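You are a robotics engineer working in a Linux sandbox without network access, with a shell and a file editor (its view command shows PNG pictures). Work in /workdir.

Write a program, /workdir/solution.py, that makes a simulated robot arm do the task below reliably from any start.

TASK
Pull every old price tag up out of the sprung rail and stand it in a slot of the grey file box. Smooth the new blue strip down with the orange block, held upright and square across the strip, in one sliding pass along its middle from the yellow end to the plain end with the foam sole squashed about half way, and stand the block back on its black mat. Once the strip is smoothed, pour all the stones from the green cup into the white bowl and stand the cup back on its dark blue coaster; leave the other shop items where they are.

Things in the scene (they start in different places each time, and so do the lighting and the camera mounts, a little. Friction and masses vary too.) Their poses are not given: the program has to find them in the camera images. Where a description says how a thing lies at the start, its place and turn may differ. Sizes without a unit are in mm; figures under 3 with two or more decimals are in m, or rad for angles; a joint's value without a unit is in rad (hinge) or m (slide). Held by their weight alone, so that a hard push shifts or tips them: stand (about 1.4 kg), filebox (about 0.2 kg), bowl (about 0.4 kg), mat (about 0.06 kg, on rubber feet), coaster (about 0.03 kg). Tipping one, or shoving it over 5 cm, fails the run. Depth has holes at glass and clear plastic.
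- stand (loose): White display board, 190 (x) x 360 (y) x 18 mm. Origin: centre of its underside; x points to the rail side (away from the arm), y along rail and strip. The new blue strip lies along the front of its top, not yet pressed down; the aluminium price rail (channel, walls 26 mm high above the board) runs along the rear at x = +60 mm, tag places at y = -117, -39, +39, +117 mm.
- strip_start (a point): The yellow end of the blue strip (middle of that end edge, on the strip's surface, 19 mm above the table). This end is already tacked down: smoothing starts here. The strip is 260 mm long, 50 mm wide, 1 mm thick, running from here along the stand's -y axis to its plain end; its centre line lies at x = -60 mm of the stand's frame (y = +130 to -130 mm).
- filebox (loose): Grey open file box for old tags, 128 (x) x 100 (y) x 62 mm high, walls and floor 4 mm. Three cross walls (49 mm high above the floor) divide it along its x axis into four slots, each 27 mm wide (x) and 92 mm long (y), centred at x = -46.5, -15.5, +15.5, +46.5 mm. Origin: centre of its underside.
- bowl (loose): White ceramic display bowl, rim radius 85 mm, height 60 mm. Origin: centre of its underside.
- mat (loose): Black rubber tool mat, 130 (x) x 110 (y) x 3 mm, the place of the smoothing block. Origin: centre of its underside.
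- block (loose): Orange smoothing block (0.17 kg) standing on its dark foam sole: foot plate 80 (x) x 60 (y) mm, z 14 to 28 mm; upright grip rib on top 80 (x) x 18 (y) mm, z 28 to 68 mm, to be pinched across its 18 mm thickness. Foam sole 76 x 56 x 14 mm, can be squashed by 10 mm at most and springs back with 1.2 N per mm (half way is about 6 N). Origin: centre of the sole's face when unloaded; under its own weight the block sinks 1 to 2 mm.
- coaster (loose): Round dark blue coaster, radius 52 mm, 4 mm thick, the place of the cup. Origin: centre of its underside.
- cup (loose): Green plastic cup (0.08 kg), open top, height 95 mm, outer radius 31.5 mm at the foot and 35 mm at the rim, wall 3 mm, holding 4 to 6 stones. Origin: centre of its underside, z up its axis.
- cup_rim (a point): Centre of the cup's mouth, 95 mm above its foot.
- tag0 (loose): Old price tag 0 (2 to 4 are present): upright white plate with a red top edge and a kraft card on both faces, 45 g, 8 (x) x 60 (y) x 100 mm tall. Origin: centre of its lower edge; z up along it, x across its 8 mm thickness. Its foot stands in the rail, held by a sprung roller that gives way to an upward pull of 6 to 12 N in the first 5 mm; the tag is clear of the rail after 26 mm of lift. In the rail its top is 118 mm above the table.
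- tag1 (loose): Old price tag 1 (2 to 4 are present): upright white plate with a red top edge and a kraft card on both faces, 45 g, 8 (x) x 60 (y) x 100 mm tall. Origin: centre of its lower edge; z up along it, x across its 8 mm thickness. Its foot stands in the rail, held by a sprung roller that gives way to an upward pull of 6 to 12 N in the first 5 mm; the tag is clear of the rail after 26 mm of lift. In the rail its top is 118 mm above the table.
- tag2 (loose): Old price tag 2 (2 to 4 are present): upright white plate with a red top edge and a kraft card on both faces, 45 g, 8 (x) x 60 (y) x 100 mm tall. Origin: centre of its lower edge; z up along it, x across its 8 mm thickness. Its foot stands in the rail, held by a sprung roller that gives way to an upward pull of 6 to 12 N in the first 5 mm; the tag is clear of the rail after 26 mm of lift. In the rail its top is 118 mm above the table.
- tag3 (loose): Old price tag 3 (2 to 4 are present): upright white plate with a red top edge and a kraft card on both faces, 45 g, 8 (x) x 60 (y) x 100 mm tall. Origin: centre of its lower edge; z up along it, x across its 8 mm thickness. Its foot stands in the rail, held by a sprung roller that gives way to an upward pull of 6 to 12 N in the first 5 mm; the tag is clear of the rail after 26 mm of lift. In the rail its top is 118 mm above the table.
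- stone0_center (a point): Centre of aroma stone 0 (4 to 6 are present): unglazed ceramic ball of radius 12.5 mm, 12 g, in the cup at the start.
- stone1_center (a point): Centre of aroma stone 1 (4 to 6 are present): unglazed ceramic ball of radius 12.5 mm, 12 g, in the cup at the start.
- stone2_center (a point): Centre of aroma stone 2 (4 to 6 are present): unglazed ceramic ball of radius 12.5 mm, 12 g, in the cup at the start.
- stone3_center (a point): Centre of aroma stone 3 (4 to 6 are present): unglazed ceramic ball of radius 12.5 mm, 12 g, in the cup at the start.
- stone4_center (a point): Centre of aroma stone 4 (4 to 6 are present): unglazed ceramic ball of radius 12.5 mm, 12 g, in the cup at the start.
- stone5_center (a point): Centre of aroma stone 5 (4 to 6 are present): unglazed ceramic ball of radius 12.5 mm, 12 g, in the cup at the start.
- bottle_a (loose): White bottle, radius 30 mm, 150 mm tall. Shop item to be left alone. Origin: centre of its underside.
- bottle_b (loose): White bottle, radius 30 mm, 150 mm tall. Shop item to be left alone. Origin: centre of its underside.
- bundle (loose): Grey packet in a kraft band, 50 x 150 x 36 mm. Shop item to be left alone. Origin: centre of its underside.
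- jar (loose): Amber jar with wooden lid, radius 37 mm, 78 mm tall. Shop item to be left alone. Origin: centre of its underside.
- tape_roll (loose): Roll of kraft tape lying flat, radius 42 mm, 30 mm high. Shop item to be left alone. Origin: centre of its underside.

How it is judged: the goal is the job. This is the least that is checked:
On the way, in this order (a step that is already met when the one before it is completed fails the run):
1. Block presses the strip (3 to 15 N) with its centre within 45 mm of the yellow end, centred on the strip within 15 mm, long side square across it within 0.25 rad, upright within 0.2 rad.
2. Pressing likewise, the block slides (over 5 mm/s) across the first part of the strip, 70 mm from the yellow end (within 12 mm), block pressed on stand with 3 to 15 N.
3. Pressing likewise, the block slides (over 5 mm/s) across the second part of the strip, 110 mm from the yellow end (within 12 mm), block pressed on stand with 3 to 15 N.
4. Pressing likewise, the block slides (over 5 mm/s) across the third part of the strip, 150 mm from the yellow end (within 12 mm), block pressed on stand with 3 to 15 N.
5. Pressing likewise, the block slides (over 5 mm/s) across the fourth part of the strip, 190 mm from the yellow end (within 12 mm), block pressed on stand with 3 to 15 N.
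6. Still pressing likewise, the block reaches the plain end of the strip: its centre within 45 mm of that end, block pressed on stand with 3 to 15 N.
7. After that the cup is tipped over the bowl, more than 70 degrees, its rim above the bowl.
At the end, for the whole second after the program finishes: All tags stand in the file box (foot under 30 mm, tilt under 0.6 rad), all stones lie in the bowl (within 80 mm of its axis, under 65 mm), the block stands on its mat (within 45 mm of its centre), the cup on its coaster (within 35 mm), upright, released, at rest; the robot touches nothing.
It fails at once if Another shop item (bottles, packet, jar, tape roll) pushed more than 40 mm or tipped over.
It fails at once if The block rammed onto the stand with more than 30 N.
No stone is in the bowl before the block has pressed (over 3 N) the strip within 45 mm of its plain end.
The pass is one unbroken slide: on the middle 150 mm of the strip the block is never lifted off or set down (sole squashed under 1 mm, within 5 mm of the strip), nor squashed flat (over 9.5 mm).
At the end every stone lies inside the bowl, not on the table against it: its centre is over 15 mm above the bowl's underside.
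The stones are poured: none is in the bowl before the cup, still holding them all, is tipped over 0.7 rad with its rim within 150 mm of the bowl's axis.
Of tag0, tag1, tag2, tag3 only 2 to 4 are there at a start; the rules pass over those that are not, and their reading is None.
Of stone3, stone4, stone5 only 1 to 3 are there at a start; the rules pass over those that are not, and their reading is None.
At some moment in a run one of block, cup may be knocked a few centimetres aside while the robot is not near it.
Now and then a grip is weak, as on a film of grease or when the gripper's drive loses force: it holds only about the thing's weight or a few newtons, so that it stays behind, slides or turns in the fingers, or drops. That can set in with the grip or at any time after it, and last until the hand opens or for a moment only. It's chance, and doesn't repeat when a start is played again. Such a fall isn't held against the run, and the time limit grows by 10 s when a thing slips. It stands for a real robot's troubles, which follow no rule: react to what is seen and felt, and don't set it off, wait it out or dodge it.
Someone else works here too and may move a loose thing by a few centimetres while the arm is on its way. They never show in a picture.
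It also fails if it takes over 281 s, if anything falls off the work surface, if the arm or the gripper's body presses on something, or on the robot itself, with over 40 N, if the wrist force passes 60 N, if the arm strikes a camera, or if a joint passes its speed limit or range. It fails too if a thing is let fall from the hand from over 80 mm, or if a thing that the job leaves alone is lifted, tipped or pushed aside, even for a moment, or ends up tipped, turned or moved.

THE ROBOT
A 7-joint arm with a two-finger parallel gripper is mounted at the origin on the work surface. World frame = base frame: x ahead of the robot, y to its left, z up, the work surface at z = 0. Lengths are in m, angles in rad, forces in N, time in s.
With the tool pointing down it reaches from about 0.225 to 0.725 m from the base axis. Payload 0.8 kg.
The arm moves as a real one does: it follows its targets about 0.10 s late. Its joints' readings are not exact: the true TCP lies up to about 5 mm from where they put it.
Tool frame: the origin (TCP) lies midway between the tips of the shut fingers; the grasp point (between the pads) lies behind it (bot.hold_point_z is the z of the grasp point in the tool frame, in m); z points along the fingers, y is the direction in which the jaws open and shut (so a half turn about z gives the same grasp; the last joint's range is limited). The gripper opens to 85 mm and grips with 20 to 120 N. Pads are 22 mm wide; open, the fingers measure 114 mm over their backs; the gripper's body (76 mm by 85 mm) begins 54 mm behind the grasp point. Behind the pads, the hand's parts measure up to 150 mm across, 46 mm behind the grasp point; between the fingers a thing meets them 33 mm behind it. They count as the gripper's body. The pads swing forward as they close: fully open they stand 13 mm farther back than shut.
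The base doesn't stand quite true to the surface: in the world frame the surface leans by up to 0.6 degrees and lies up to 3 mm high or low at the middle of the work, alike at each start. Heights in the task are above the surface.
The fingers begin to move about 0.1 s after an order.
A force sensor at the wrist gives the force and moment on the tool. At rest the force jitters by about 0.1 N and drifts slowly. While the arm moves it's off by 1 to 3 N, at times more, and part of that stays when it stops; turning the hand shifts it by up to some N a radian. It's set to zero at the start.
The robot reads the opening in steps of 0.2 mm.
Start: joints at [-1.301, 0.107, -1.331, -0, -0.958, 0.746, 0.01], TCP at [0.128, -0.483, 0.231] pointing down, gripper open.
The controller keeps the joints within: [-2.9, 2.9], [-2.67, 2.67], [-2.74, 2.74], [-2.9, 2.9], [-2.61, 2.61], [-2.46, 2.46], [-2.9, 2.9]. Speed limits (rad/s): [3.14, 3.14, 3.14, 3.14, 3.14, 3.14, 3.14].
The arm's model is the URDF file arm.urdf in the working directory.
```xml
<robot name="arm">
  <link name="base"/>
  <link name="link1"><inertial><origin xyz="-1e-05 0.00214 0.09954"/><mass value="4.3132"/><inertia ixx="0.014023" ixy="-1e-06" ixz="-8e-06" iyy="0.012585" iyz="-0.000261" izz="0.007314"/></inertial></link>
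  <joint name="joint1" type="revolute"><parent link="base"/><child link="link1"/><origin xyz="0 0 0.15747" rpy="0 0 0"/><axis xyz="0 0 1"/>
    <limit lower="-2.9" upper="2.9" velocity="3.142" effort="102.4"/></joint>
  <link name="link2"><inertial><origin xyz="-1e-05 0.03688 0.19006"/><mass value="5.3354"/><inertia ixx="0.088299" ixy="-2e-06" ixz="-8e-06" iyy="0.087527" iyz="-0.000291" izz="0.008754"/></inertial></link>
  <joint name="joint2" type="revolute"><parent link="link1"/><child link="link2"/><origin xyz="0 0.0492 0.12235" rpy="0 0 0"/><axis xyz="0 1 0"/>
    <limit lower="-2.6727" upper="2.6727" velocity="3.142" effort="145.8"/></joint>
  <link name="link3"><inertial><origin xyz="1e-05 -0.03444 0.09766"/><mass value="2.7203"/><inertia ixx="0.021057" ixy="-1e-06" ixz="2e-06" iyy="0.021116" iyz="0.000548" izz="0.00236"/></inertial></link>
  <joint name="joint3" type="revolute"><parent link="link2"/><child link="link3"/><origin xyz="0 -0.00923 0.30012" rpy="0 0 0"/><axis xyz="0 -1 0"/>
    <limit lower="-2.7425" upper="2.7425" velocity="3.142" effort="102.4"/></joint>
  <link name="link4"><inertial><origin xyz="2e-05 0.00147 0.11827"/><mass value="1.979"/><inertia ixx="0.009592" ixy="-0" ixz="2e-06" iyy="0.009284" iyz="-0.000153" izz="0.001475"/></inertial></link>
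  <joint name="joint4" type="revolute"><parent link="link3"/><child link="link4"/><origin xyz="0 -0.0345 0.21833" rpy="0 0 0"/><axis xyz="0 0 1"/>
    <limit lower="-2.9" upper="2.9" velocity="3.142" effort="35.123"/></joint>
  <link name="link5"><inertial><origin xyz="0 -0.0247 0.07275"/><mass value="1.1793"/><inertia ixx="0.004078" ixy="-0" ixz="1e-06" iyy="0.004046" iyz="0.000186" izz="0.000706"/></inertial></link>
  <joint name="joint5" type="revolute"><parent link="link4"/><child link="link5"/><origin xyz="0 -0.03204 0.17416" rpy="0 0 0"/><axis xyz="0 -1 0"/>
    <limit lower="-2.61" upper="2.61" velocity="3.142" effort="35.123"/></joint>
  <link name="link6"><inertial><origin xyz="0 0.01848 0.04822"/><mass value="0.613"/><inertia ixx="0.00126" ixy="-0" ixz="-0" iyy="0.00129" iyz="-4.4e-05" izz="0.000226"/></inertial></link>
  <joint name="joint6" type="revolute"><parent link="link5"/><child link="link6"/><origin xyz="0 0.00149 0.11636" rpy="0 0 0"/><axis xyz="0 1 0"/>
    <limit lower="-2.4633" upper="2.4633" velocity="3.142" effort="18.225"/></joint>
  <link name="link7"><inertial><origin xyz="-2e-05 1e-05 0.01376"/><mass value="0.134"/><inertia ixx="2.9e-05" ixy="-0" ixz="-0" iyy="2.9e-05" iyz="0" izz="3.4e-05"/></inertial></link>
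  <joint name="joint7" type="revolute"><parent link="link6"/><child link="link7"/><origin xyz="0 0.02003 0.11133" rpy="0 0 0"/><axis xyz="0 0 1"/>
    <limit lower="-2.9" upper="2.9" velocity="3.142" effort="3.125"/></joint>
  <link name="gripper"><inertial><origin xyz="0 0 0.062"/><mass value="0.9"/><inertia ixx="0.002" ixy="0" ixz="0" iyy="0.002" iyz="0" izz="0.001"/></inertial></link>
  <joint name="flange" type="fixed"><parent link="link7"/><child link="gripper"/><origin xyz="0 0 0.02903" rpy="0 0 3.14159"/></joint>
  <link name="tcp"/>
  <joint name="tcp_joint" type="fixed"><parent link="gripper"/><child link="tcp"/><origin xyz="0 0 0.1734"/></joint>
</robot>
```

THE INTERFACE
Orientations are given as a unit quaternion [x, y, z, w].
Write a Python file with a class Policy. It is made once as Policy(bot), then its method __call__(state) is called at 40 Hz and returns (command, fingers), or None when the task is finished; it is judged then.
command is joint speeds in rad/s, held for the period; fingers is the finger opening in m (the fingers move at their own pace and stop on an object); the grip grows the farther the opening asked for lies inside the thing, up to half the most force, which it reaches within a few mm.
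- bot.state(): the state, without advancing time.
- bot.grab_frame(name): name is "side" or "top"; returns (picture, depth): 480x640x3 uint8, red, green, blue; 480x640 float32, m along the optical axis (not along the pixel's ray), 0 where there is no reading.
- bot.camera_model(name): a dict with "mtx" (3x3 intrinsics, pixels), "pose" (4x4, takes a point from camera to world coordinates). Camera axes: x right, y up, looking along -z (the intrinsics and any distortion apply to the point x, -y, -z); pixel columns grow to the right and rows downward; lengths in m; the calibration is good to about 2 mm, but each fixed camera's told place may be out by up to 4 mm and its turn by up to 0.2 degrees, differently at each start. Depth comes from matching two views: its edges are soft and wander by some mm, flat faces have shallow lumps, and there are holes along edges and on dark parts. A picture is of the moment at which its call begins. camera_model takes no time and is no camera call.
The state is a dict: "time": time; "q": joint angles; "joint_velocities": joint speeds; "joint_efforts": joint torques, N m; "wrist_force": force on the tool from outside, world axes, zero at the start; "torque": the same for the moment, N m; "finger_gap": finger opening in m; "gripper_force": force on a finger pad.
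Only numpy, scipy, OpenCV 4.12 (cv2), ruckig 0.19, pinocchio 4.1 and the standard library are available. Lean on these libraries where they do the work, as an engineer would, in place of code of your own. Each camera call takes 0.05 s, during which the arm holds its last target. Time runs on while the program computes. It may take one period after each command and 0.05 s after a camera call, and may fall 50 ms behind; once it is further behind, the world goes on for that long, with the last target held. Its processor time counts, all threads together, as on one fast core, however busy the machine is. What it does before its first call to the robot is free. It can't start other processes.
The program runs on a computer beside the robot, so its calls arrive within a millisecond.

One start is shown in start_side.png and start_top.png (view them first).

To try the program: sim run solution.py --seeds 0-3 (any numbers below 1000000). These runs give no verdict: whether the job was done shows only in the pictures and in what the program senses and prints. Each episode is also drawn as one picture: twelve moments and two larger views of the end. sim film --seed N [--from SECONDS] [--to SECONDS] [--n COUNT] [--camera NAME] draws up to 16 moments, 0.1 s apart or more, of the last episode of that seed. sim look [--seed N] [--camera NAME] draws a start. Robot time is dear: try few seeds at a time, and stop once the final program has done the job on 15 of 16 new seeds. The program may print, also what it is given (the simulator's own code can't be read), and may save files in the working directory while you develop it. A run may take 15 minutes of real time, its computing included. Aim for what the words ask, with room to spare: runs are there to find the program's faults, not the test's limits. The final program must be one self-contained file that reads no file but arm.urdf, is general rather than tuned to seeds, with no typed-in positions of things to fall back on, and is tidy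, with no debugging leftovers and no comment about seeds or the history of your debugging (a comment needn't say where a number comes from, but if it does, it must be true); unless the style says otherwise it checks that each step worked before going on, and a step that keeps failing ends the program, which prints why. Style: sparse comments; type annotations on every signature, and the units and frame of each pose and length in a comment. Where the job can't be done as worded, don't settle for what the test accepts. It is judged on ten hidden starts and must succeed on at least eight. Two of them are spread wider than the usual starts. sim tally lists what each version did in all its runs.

View /workdir/start_side.png

View /workdir/start_top.png

```bash
cd /workdir; ls -la; sim --help; sim run --help; sim look --help; sim film --help; nproc; python3 -V
```

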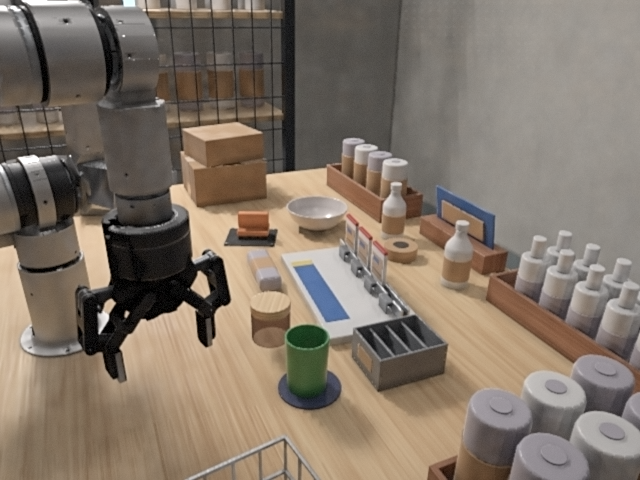

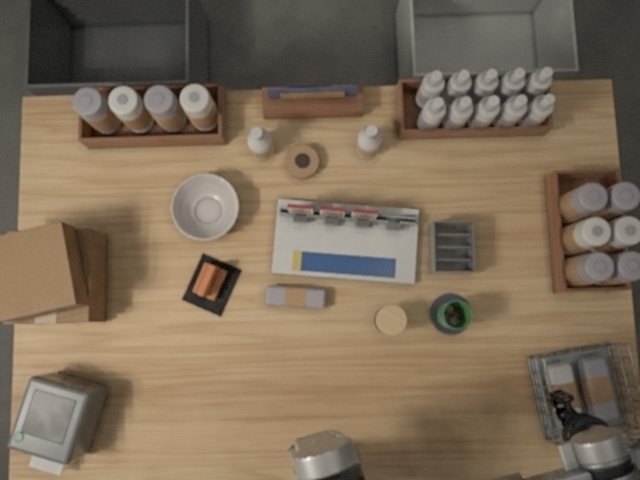

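```text
total 800
drwxr-xr-x  3 agent agent   4096 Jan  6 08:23 .
drwxr-xr-x 23 root  root    4096 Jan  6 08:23 ..
-rw-r--r--  1 agent agent   3471 Jan  1  1970 arm.urdf
drwxr-xr-x  2 agent agent   4096 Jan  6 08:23 pics
-rw-r--r--  1 agent agent 421856 Jan  1  1970 start_side.png
-rw-r--r--  1 agent agent 379302 Jan  1  1970 start_top.png
usage: sim [-h] {run,look,film,tally} ...

positional arguments:
  {run,look,film,tally}

options:
  -h, --help            show this help message and exit
usage: sim run [-h] [--seeds SEEDS] [--film] program

positional arguments:
  program

options:
  -h, --help     show this help message and exit
  --seeds SEEDS
  --film
usage: sim look [-h] [--seed SEED] [--camera CAMERA]

options:
  -h, --help       show this help message and exit
  --seed SEED
  --camera CAMERA
usage: sim film [-h] [--seed SEED] [--from START] [--to STOP] [--n N]
                [--camera CAMERA]

options:
  -h, --help       show this help message and exit
  --seed SEED
  --from START
  --to STOP
  --n N
  --camera CAMERA
4
Python 3.13.15
```

```bash
cd /workdir; for s in 0 1 2 3 4 5 6 7; do sim look --seed $s --camera top; done; sim look --seed 1; ls pics; sim tally; cat arm.urdf | head -5; python3 -c "import cv2,pinocchio,ruckig,scipy;print(scipy.__version__)"; python3 -c "import matplotlib"
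```

```text
picture: /workdir/pics/look_1.png
picture: /workdir/pics/look_2.png
picture: /workdir/pics/look_3.png
picture: /workdir/pics/look_4.png
picture: /workdir/pics/look_5.png
picture: /workdir/pics/look_6.png
picture: /workdir/pics/look_7.png
picture: /workdir/pics/look_8.png
picture: /workdir/pics/look_9.png
look_1.png
look_2.png
look_3.png
look_4.png
look_5.png
look_6.png
look_7.png
look_8.png
look_9.png
no runs yet
<robot name="arm">
  <link name="base"/>
  <link name="link1"><inertial><origin xyz="-1e-05 0.00214 0.09954"/><mass value="4.3132"/><inertia ixx="0.014023" ixy="-1e-06" ixz="-8e-06" iyy="0.012585" iyz="-0.000261" izz="0.007314"/></inertial></link>
  <joint name="joint1" type="revolute"><parent link="base"/><child link="link1"/><origin xyz="0 0 0.15747" rpy="0 0 0"/><axis xyz="0 0 1"/>
    <limit lower="-2.9" upper="2.9" velocity="3.142" effort="102.4"/></joint>
1.16.1
Traceback (most recent call last):
  File "<string>", line 1, in <module>
    import matplotlib
ModuleNotFoundError: No module named 'matplotlib'
```

```bash
cd /workdir; python3 -c "
import cv2,numpy as np
ims=[cv2.imread(f'pics/look_{i}.png') for i in range(1,10)]
print([i.shape for i in ims])
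cv2.imwrite('m.png',np.vstack([np.hstack(ims[r*3:r*3+3]) for r in range(2)]+[np.hstack([ims[6],ims[7],cv2.resize(ims[8],(640,480))])]))"
```

View /workdir/m.png

```text
[(480, 640, 3), (480, 640, 3), (480, 640, 3), (480, 640, 3), (480, 640, 3), (480, 640, 3), (480, 640, 3), (480, 640, 3), (480, 640, 3)]
```

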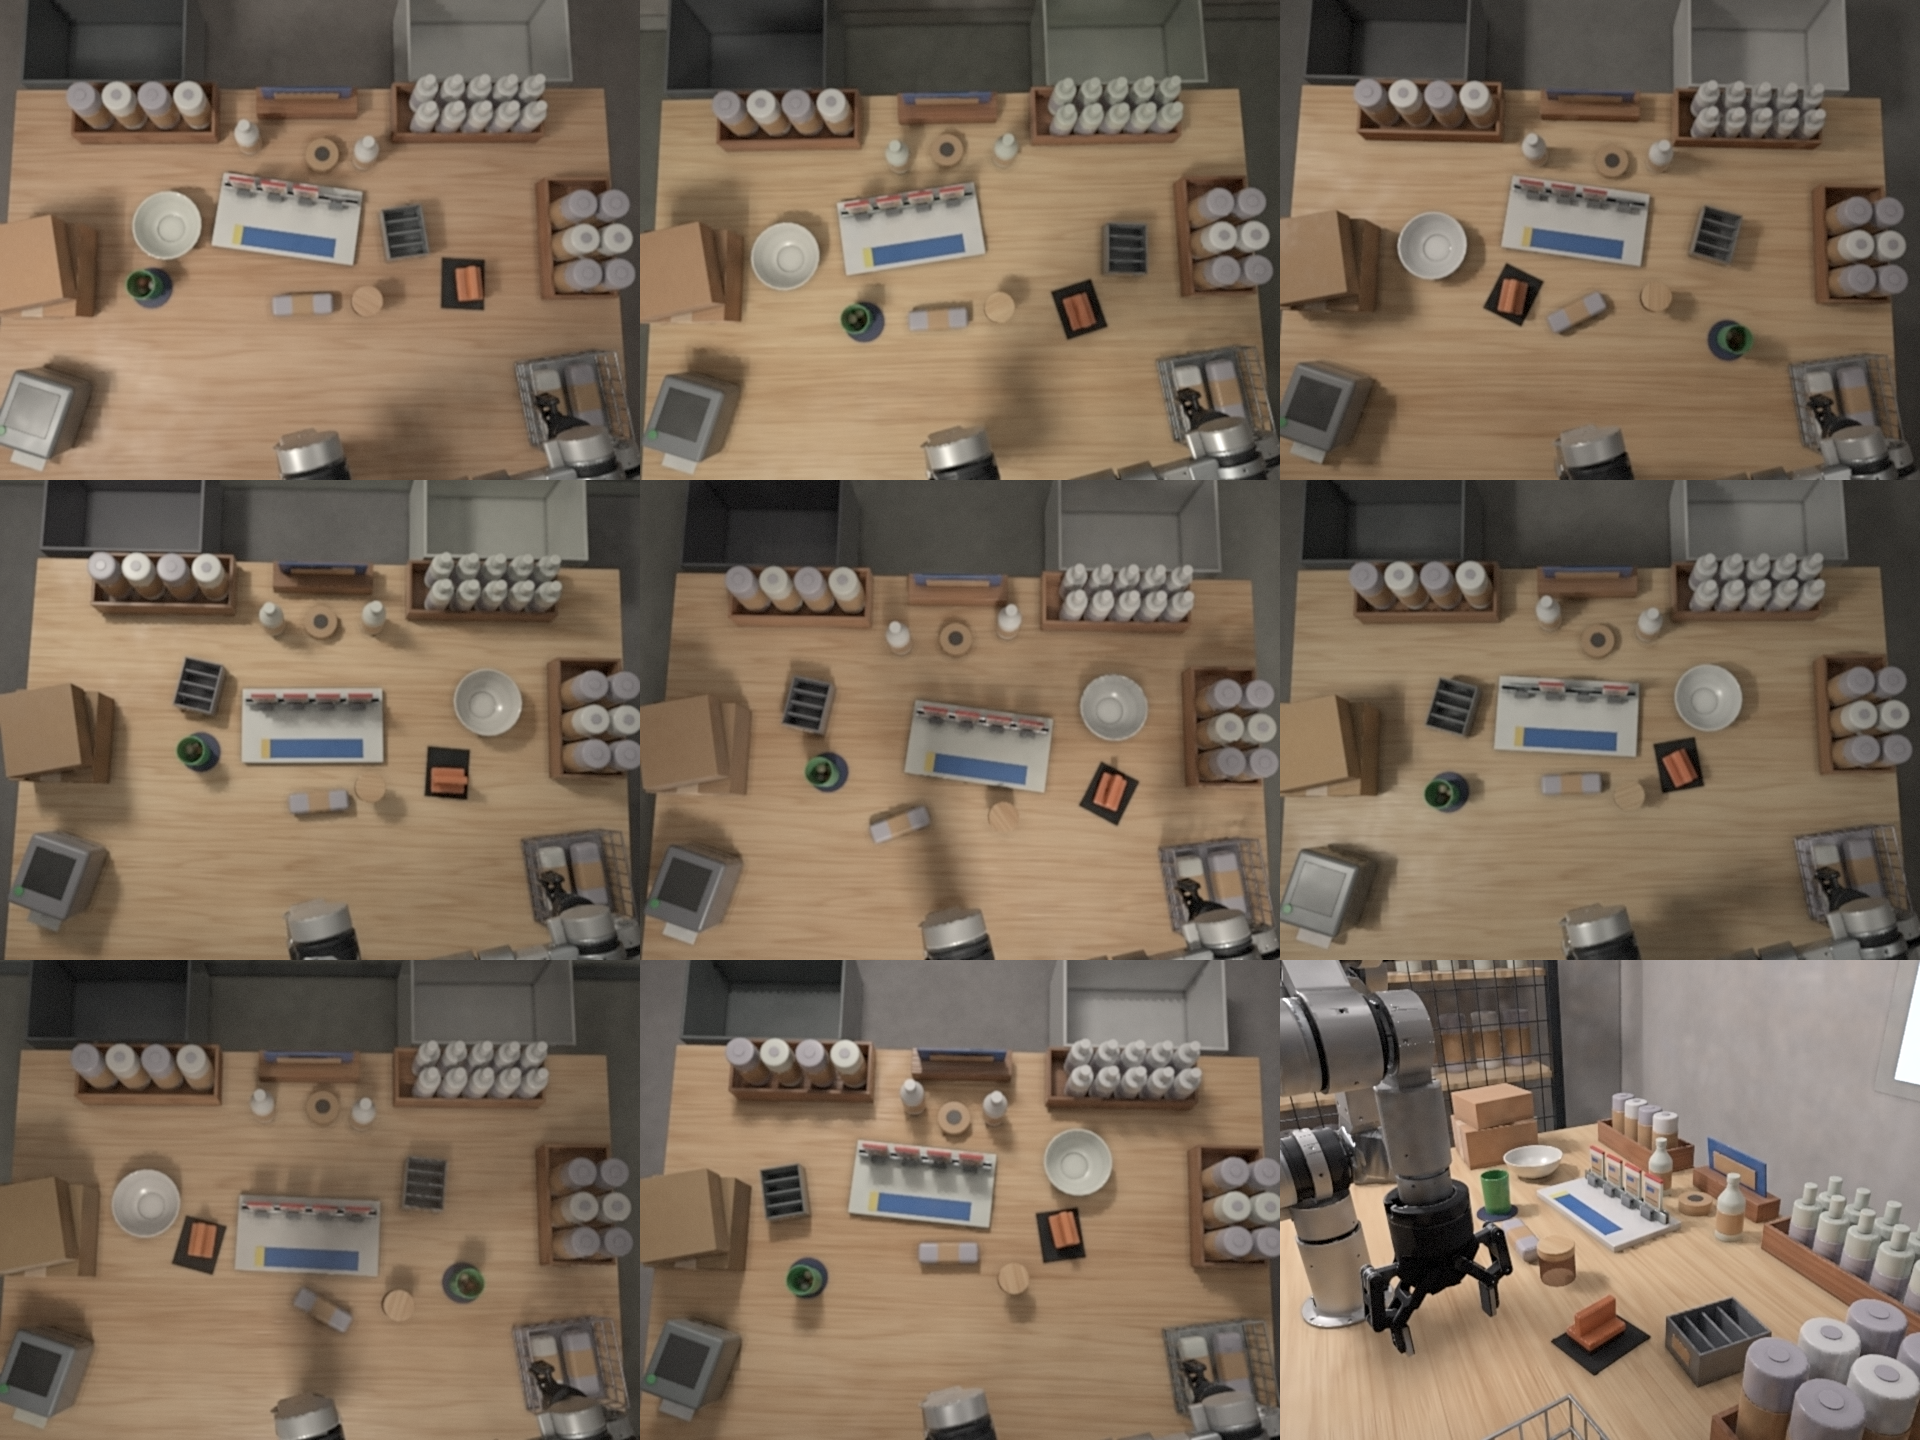

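```bash
cd /workdir; mkdir -p data; cat > cap.py <<'E'
import numpy as np, pickle, os, time
class Policy:
    def __init__(s,bot):
        s.bot=bot
    def __call__(s,st):
        b=s.bot
        d={'state':st,'hold':b.hold_point_z}
        for n in('top','side'):
            d[n]=[b.grab_frame(n) for _ in range(3)]
            d[n+'_m']=b.camera_model(n)
        k=len(os.listdir('data'))
        pickle.dump(d,open(f'data/s{time.time():.3f}.pk','wb'))
        print(st,b.hold_point_z,d['top_m'],d['side_m'],[a for a in dir(b) if a[0]!='_'])
        return None
E
time sim run cap.py --seeds 0-0; ls data
```

```text
seed 0: ran (1.6 s)
  peaks (forces smoothed over 0.04 s; joint_speed as a share of its limit): {'wrist_N': 0.22, 'joint_speed': 0.0}
  printed:
    {'time': 0.0, 'q': array([-1.30104904e+00,  1.15946428e-01, -1.33073710e+00,  1.30176876e-03,
           -9.61374674e-01,  7.46068847e-01,  1.01500808e-02]), 'joint_velocities': array([-0.00046103, -0.00334883, -0.00041963,  0.00096991,  0.00133083,
            0.00519318,  0.00048672]), 'joint_efforts': array([ 6.07035429e-02, -2.54029009e+01,  2.45387142e+01, -7.93730139e-01,
            1.86798203e+00,  1.21229887e-01,  1.29023967e-02]), 'wrist_force': array([0., 0., 0.]), 'torque': array([-0.0018379 , -0.00118882, -0.0027645 ]), 'gripper_force': 0.0, 'finger_gap': 0.085352} -0.0187 {'mtx': array([[608.86486952,   0.        , 316.46084665],
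           [  0.        , 608.86486952, 243.75189773],
           [  0.        ,   0.        ,   1.        ]]), 'pose': array([[-5.90043442e-03,  9.89862764e-01, -1.41904523e-01,
             3.26929396e-01],
           [-9.99955362e-01, -4.79333175e-03,  8.14230863e-03,
            -3.70446120e-04],
           [ 7.37957266e-03,  1.41946232e-01,  9.89846861e-01,
             1.54134223e+00],
           [ 0.00000000e+00,  0.00000000e+00,  0.00000000e+00,
             1.00000000e+00]])} {'mtx': array([[528.79251118,   0.        , 321.25715426],
           [  0.        , 528.79251118, 240.9567042 ],
           [  0.        ,   0.        ,   1.        ]]), 'pose': array([[ 0.9040553 ,  0.17237902, -0.39111314,  0.08419619],
           [-0.42723782,  0.39084218, -0.81529764, -0.96178636],
           [ 0.0123233 ,  0.90417247,  0.42698978,  0.5837655 ],
           [ 0.        ,  0.        ,  0.        ,  1.        ]])} ['MotionError', 'camera_model', 'grab_frame', 'hold_point_z', 'state']
1 run
s1799223917.290.pk

real	0m5.965s
user	0m0.037s
sys	0m0.000s
```

```bash
cd /workdir; rm data/*; sed -i '/print(/d' cap.py; time sim run cap.py --seeds 0-23 | grep -v peaks | tr '\n' ' '; cd data; i=0; for f in $(ls | sort); do mv $f t$i.pk; i=$((i+1)); done; ls; sim tally
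```

```text
seed 0: ran (1.6 s) seed 1: ran (1.6 s) seed 2: ran (1.6 s) seed 3: ran (1.6 s) seed 4: ran (1.6 s) seed 5: ran (1.6 s) seed 6: ran (1.6 s) seed 7: ran (1.6 s) seed 8: ran (1.6 s) seed 9: ran (1.6 s) seed 10: ran (1.6 s) seed 11: ran (1.6 s) seed 12: ran (1.6 s) seed 13: ran (1.6 s) seed 14: ran (1.6 s) seed 15: ran (1.6 s) seed 16: ran (1.6 s) seed 17: ran (1.6 s) seed 18: ran (1.6 s) seed 19: ran (1.6 s) seed 20: ran (1.6 s) seed 21: ran (1.6 s) seed 22: ran (1.6 s) seed 23: ran (1.6 s) 24 run t0.pk
t1.pk
t10.pk
t11.pk
t12.pk
t13.pk
t14.pk
t15.pk
t16.pk
t17.pk
t18.pk
t19.pk
t2.pk
t20.pk
t21.pk
t22.pk
t23.pk
t3.pk
t4.pk
t5.pk
t6.pk
t7.pk
t8.pk
t9.pk
version 1, cap.py: 1 runs, on seeds 0; peak wrist force 0 N, highest fall 0 mm, largest shift of a thing to be left alone 0 mm
version 2, cap.py: 24 runs, on seeds 0-23; peak wrist force 0 N, highest fall 0 mm, largest shift of a thing to be left alone 0 mm
The program as it stands hasn't run.

real	0m51.510s
user	0m0.039s
sys	0m0.001s
```

```bash
cd /workdir; cat > v.py <<'E'
import cv2,numpy as np,pickle
def load(i): return pickle.load(open(f'data/t{i}.pk','rb'))
def cloud(dep,m):
    K=m['mtx'];T=m['pose'];v,u=np.mgrid[:480,:640]
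    p=np.stack([(u-K[0,2])/K[0,0]*dep,-(v-K[1,2])/K[1,1]*dep,-dep],-1)
    return p@T[:3,:3].T+T[:3,3]
if __name__=='__main__':
    d=load(0);out=[]
    for n,sl,f in(('top',np.s_[120:350,110:510],2.4),('side',np.s_[170:400,150:550],2.4)):
        im,dep=d[n][0];P=cloud(dep,d[n+'_m'])
        h=cv2.applyColorMap(np.clip((P[...,2]+.01)/.14*255,0,255).astype('u1'),cv2.COLORMAP_TURBO);h[dep==0]=0
        out.append(np.hstack([cv2.resize(x[sl],None,fx=f,fy=f,interpolation=cv2.INTER_NEAREST) for x in(im[...,::-1],h)]))
        print(np.std((d[n][1][1]-dep)[(dep>0)&(d[n][1][1]>0)]), np.median(np.abs(d[n][1][1]-dep)), np.std(d[n][1][0].astype(float)-im))
    cv2.imwrite('m.png',np.vstack(out))
    ims=[load(i)['top'][0][0][100:400,60:560,::-1] for i in range(8,24)]
    cv2.imwrite('m2.png',np.vstack([np.hstack(ims[r*4:r*4+4]) for r in range(4)]))
E
python3 v.py
```

View /workdir/m.png

View /workdir/m2.png

```text
0.0075351023 0.0039153695 2.247741447971632
0.010478105 0.0023902059 2.716483262520049
```

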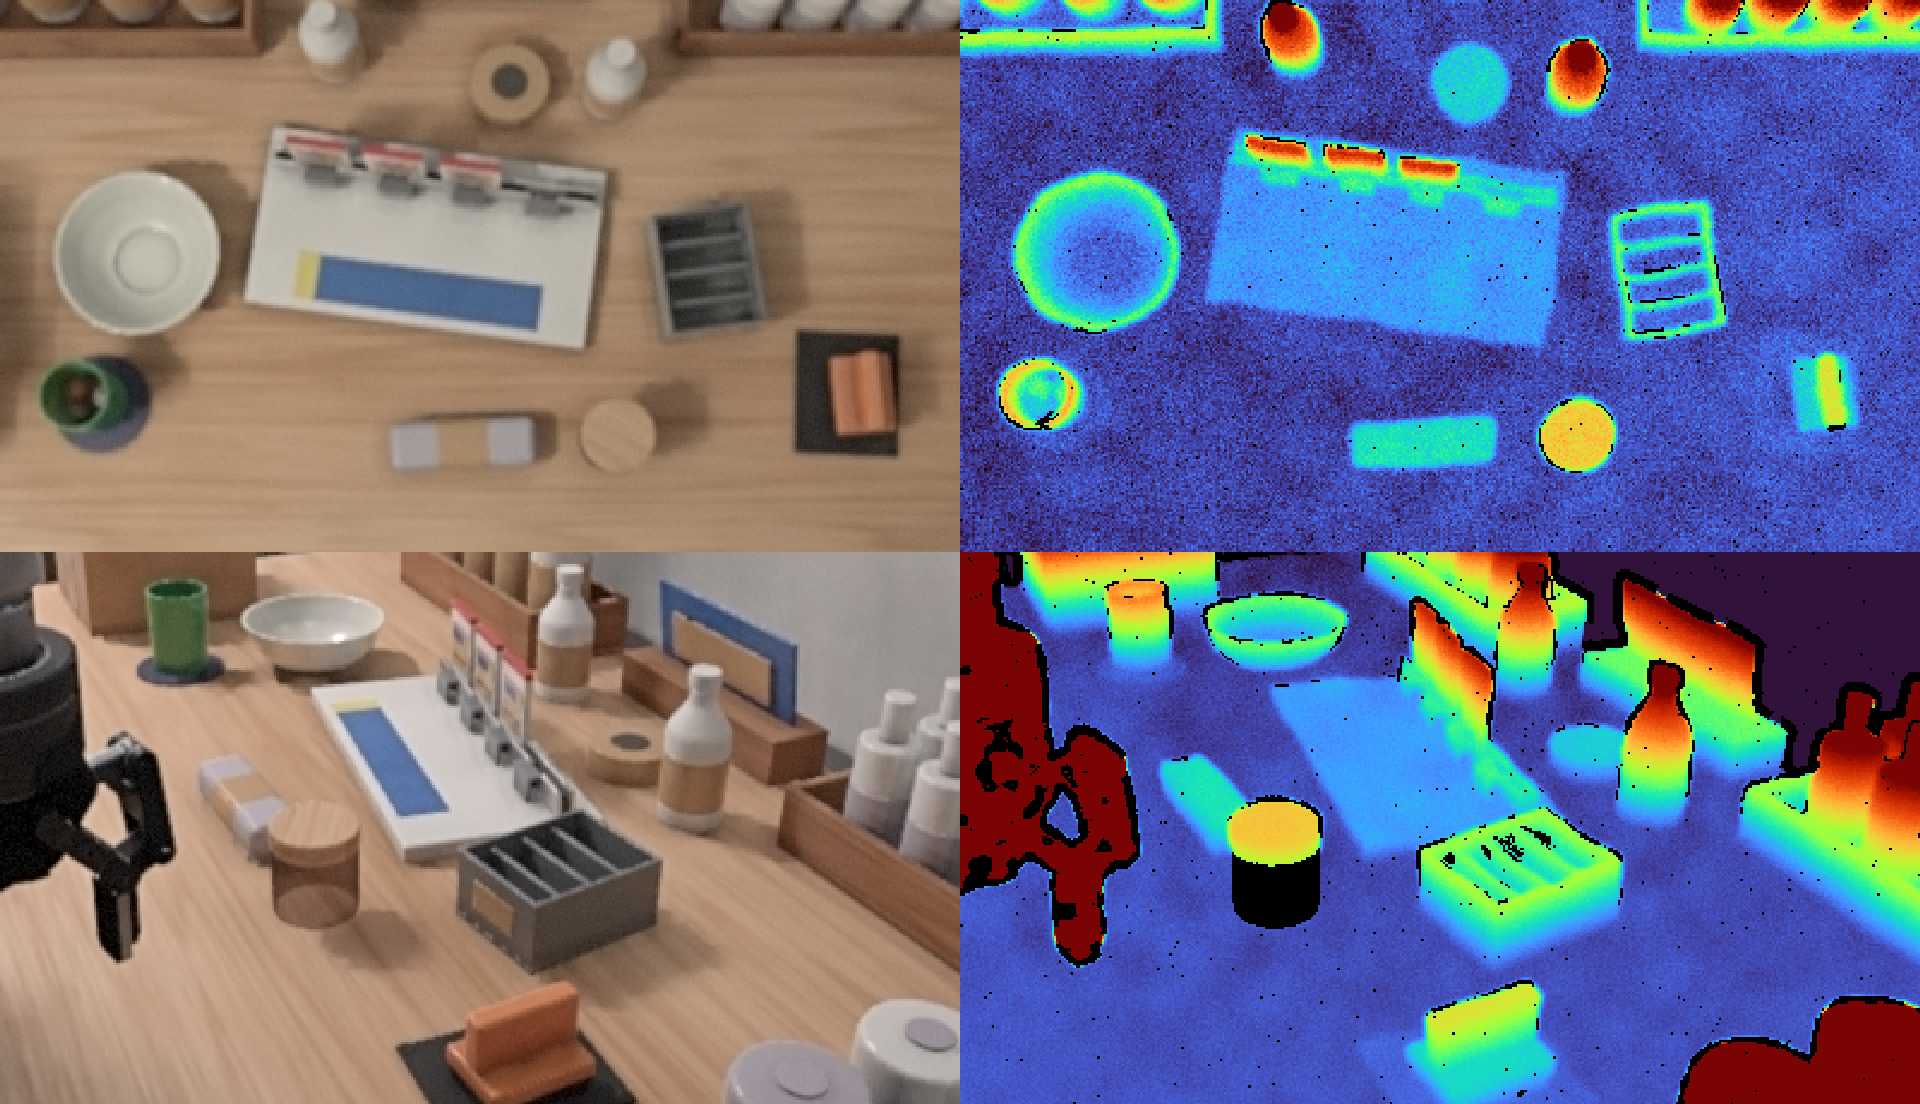

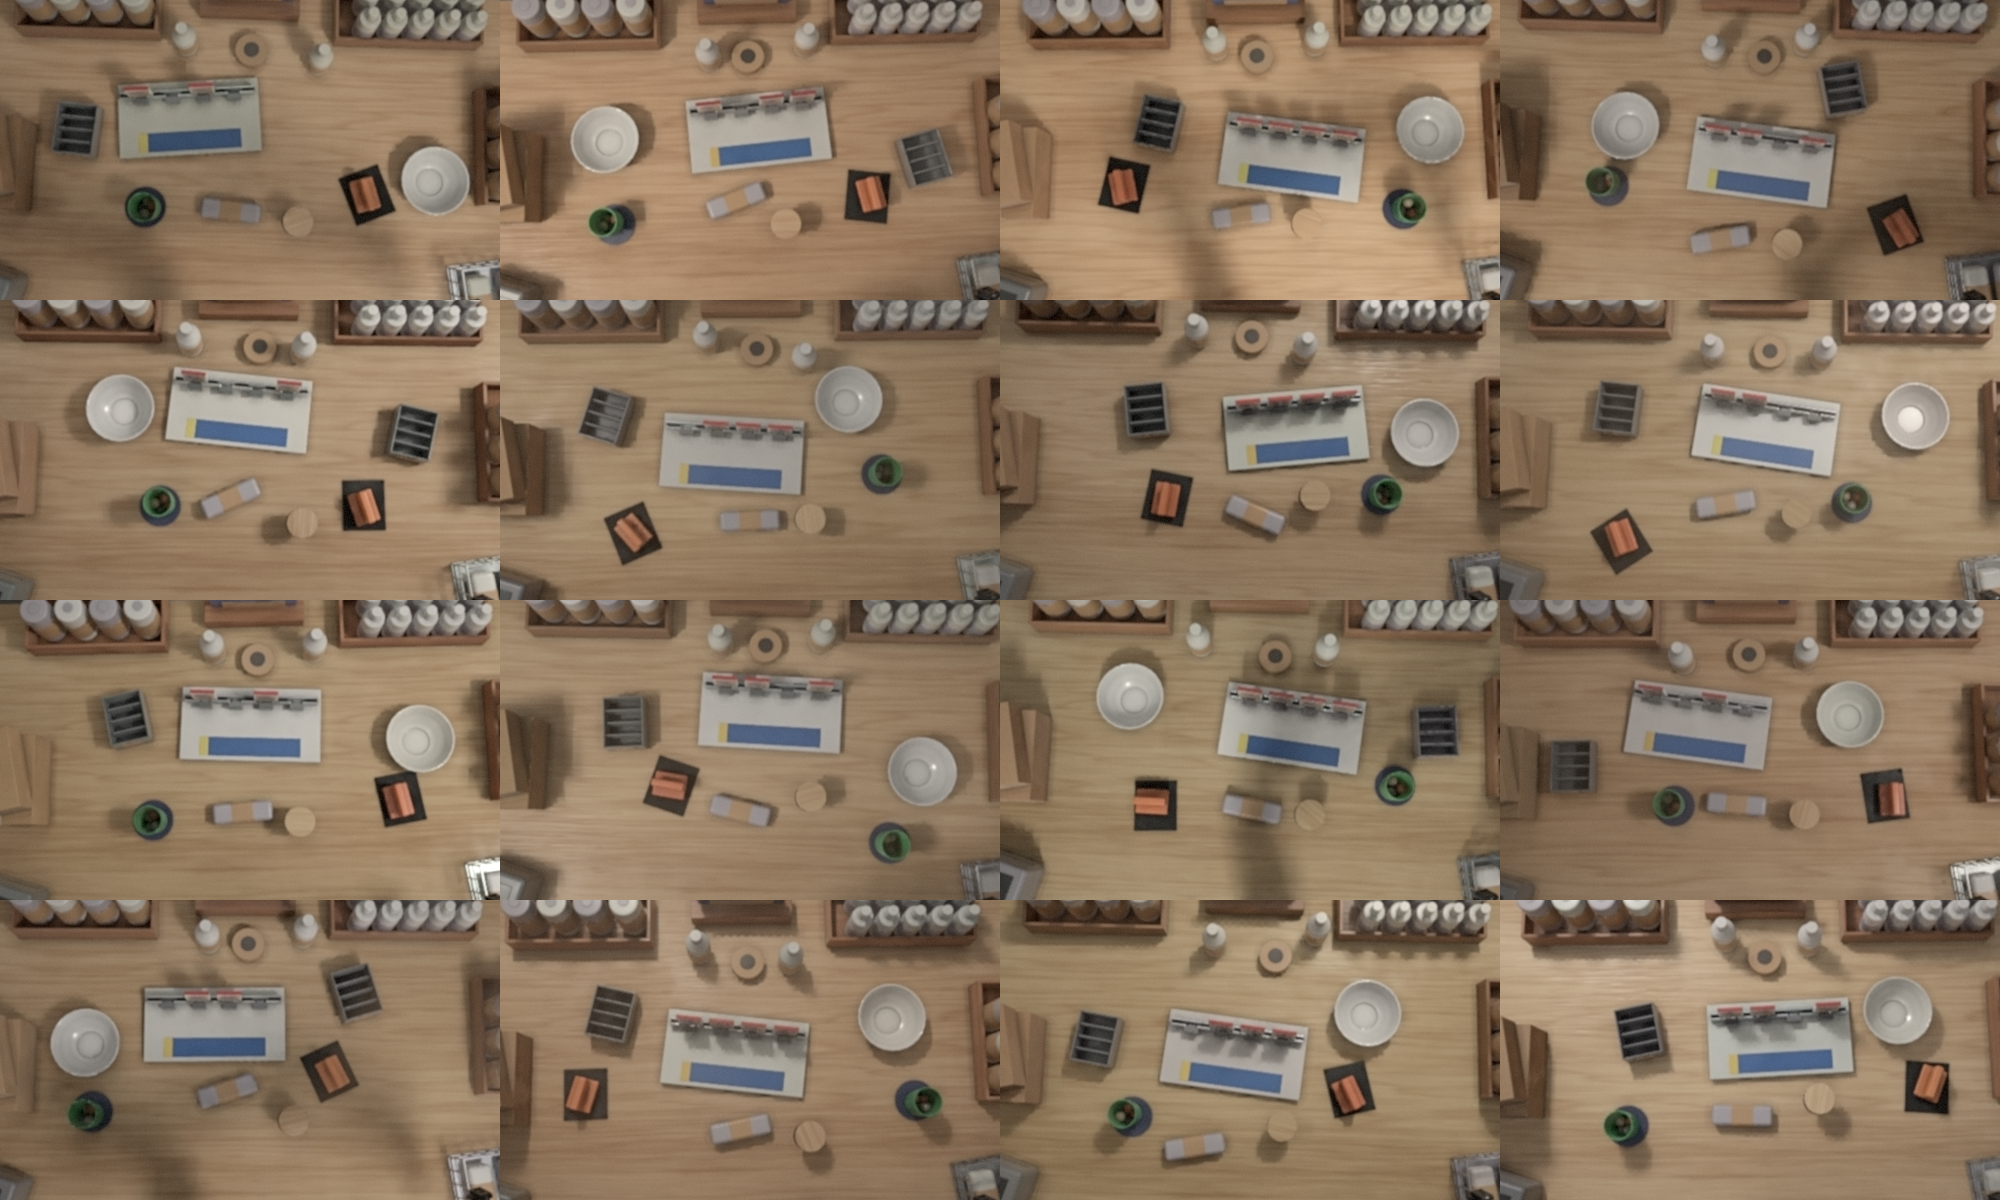

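```bash
cd /workdir; cat > v2.py <<'E'
from v import *
np.set_printoptions(precision=4,suppress=True,linewidth=150)
rows=[]
for i in range(24):
    d=load(i);o=[]
    for n in('top','side'):
        dep=np.median([f[1] for f in d[n]],0);P=cloud(dep,d[n+'_m'])[::3,::3].reshape(-1,3)
        P=P[(P[:,0]>.15)&(P[:,0]<.75)&(abs(P[:,1])<.5)&(abs(P[:,2])<.02)]
        A=np.c_[P[:,0]-.45,P[:,1],np.ones(len(P))];k=np.ones(len(P),bool)
        for t in(.01,.007,.006,.005,.005):
            c=np.linalg.lstsq(A[k],P[k,2],rcond=None)[0];k=abs(A@c-P[:,2])<t
        o+=list(c)
    print(i,np.array(o),d['state']['q'][:3])
for i in (0,8,10,11,19,23):
    d=load(i);im=np.mean([f[0] for f in d['top']],0)[130:370,90:540]+2
    s=im.sum(2)
    a=np.log(im[...,0]/im[...,1]);b=np.log(im[...,2]/im[...,1])
    f=lambda x,l,h:cv2.applyColorMap(np.clip((x-l)/(h-l)*255,0,255).astype('u1'),cv2.COLORMAP_TURBO)
    rows.append(np.hstack([im[...,::-1].clip(0,255).astype('u1'),f(a,-.8,.8),f(b,-.8,.8),f(s/3,0,255)]))
cv2.imwrite('m.png',np.vstack(rows))
E
python3 v2.py
```

View /workdir/m.png

```text
0 [ 0.     -0.0049  0.0004 -0.0034 -0.0038  0.0011] [-1.301   0.1159 -1.3307]
1 [ 0.0029 -0.006   0.003   0.004  -0.0046  0.0037] [-1.301   0.116  -1.3308]
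2 [-0.0014 -0.0026  0.0006 -0.0018 -0.0066 -0.0006] [-1.301   0.116  -1.3308]
3 [-0.0004 -0.0085  0.0054  0.0008 -0.0094 -0.0006] [-1.301   0.116  -1.3308]
4 [-0.0011 -0.0071 -0.0041 -0.0027 -0.0031  0.0016] [-1.301   0.116  -1.3308]
5 [ 0.0006 -0.0089  0.0057  0.002  -0.0055  0.0044] [-1.3011  0.1159 -1.3308]
6 [ 0.0003 -0.0059 -0.0037  0.0014 -0.0026  0.0054] [-1.301   0.1159 -1.3308]
7 [ 0.0025 -0.0061 -0.0003  0.0008 -0.0055  0.0018] [-1.301   0.116  -1.3308]
8 [-0.0006 -0.0056  0.003  -0.0007 -0.0076  0.0003] [-1.301   0.116  -1.3308]
9 [-0.0001 -0.0067 -0.0011 -0.002  -0.0027  0.0018] [-1.301   0.1159 -1.3307]
10 [-0.0019 -0.0066  0.0027 -0.0011 -0.0039  0.0046] [-1.301   0.116  -1.3308]
11 [-0.0008 -0.0045 -0.001  -0.0031 -0.0026  0.0053] [-1.301   0.116  -1.3308]
12 [ 0.0024 -0.0039  0.0043  0.0002 -0.0058  0.0025] [-1.301   0.116  -1.3308]
13 [ 0.002  -0.0066  0.0067 -0.0029 -0.0048  0.0045] [-1.301   0.116  -1.3308]
14 [ 0.0002 -0.0071  0.0041  0.0021 -0.0069  0.0001] [-1.3011  0.116  -1.3309]
15 [-0.0032 -0.0042  0.0012 -0.001  -0.0062  0.0001] [-1.3011  0.116  -1.3308]
16 [ 0.0002 -0.0089  0.0054  0.0023 -0.0066  0.0038] [-1.301   0.116  -1.3308]
17 [-0.001  -0.0052  0.0003  0.0014 -0.0075  0.0026] [-1.301   0.116  -1.3308]
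18 [-0.0001 -0.0047  0.0027  0.0011 -0.002   0.0053] [-1.301   0.116  -1.3308]
19 [ 0.0001 -0.0048  0.0006  0.0018 -0.0053  0.0069] [-1.3011  0.116  -1.3308]
20 [-0.0015 -0.0091  0.0061  0.0017 -0.0076  0.0005] [-1.301   0.116  -1.3308]
21 [ 0.0022 -0.0032  0.0071 -0.0001 -0.0049  0.001 ] [-1.301   0.1159 -1.3308]
22 [-0.0002 -0.007   0.002  -0.0025 -0.0054 -0.0003] [-1.301   0.116  -1.3308]
23 [ 0.0012 -0.0052  0.006  -0.0014 -0.0044  0.0046] [-1.301   0.116  -1.3308]
```

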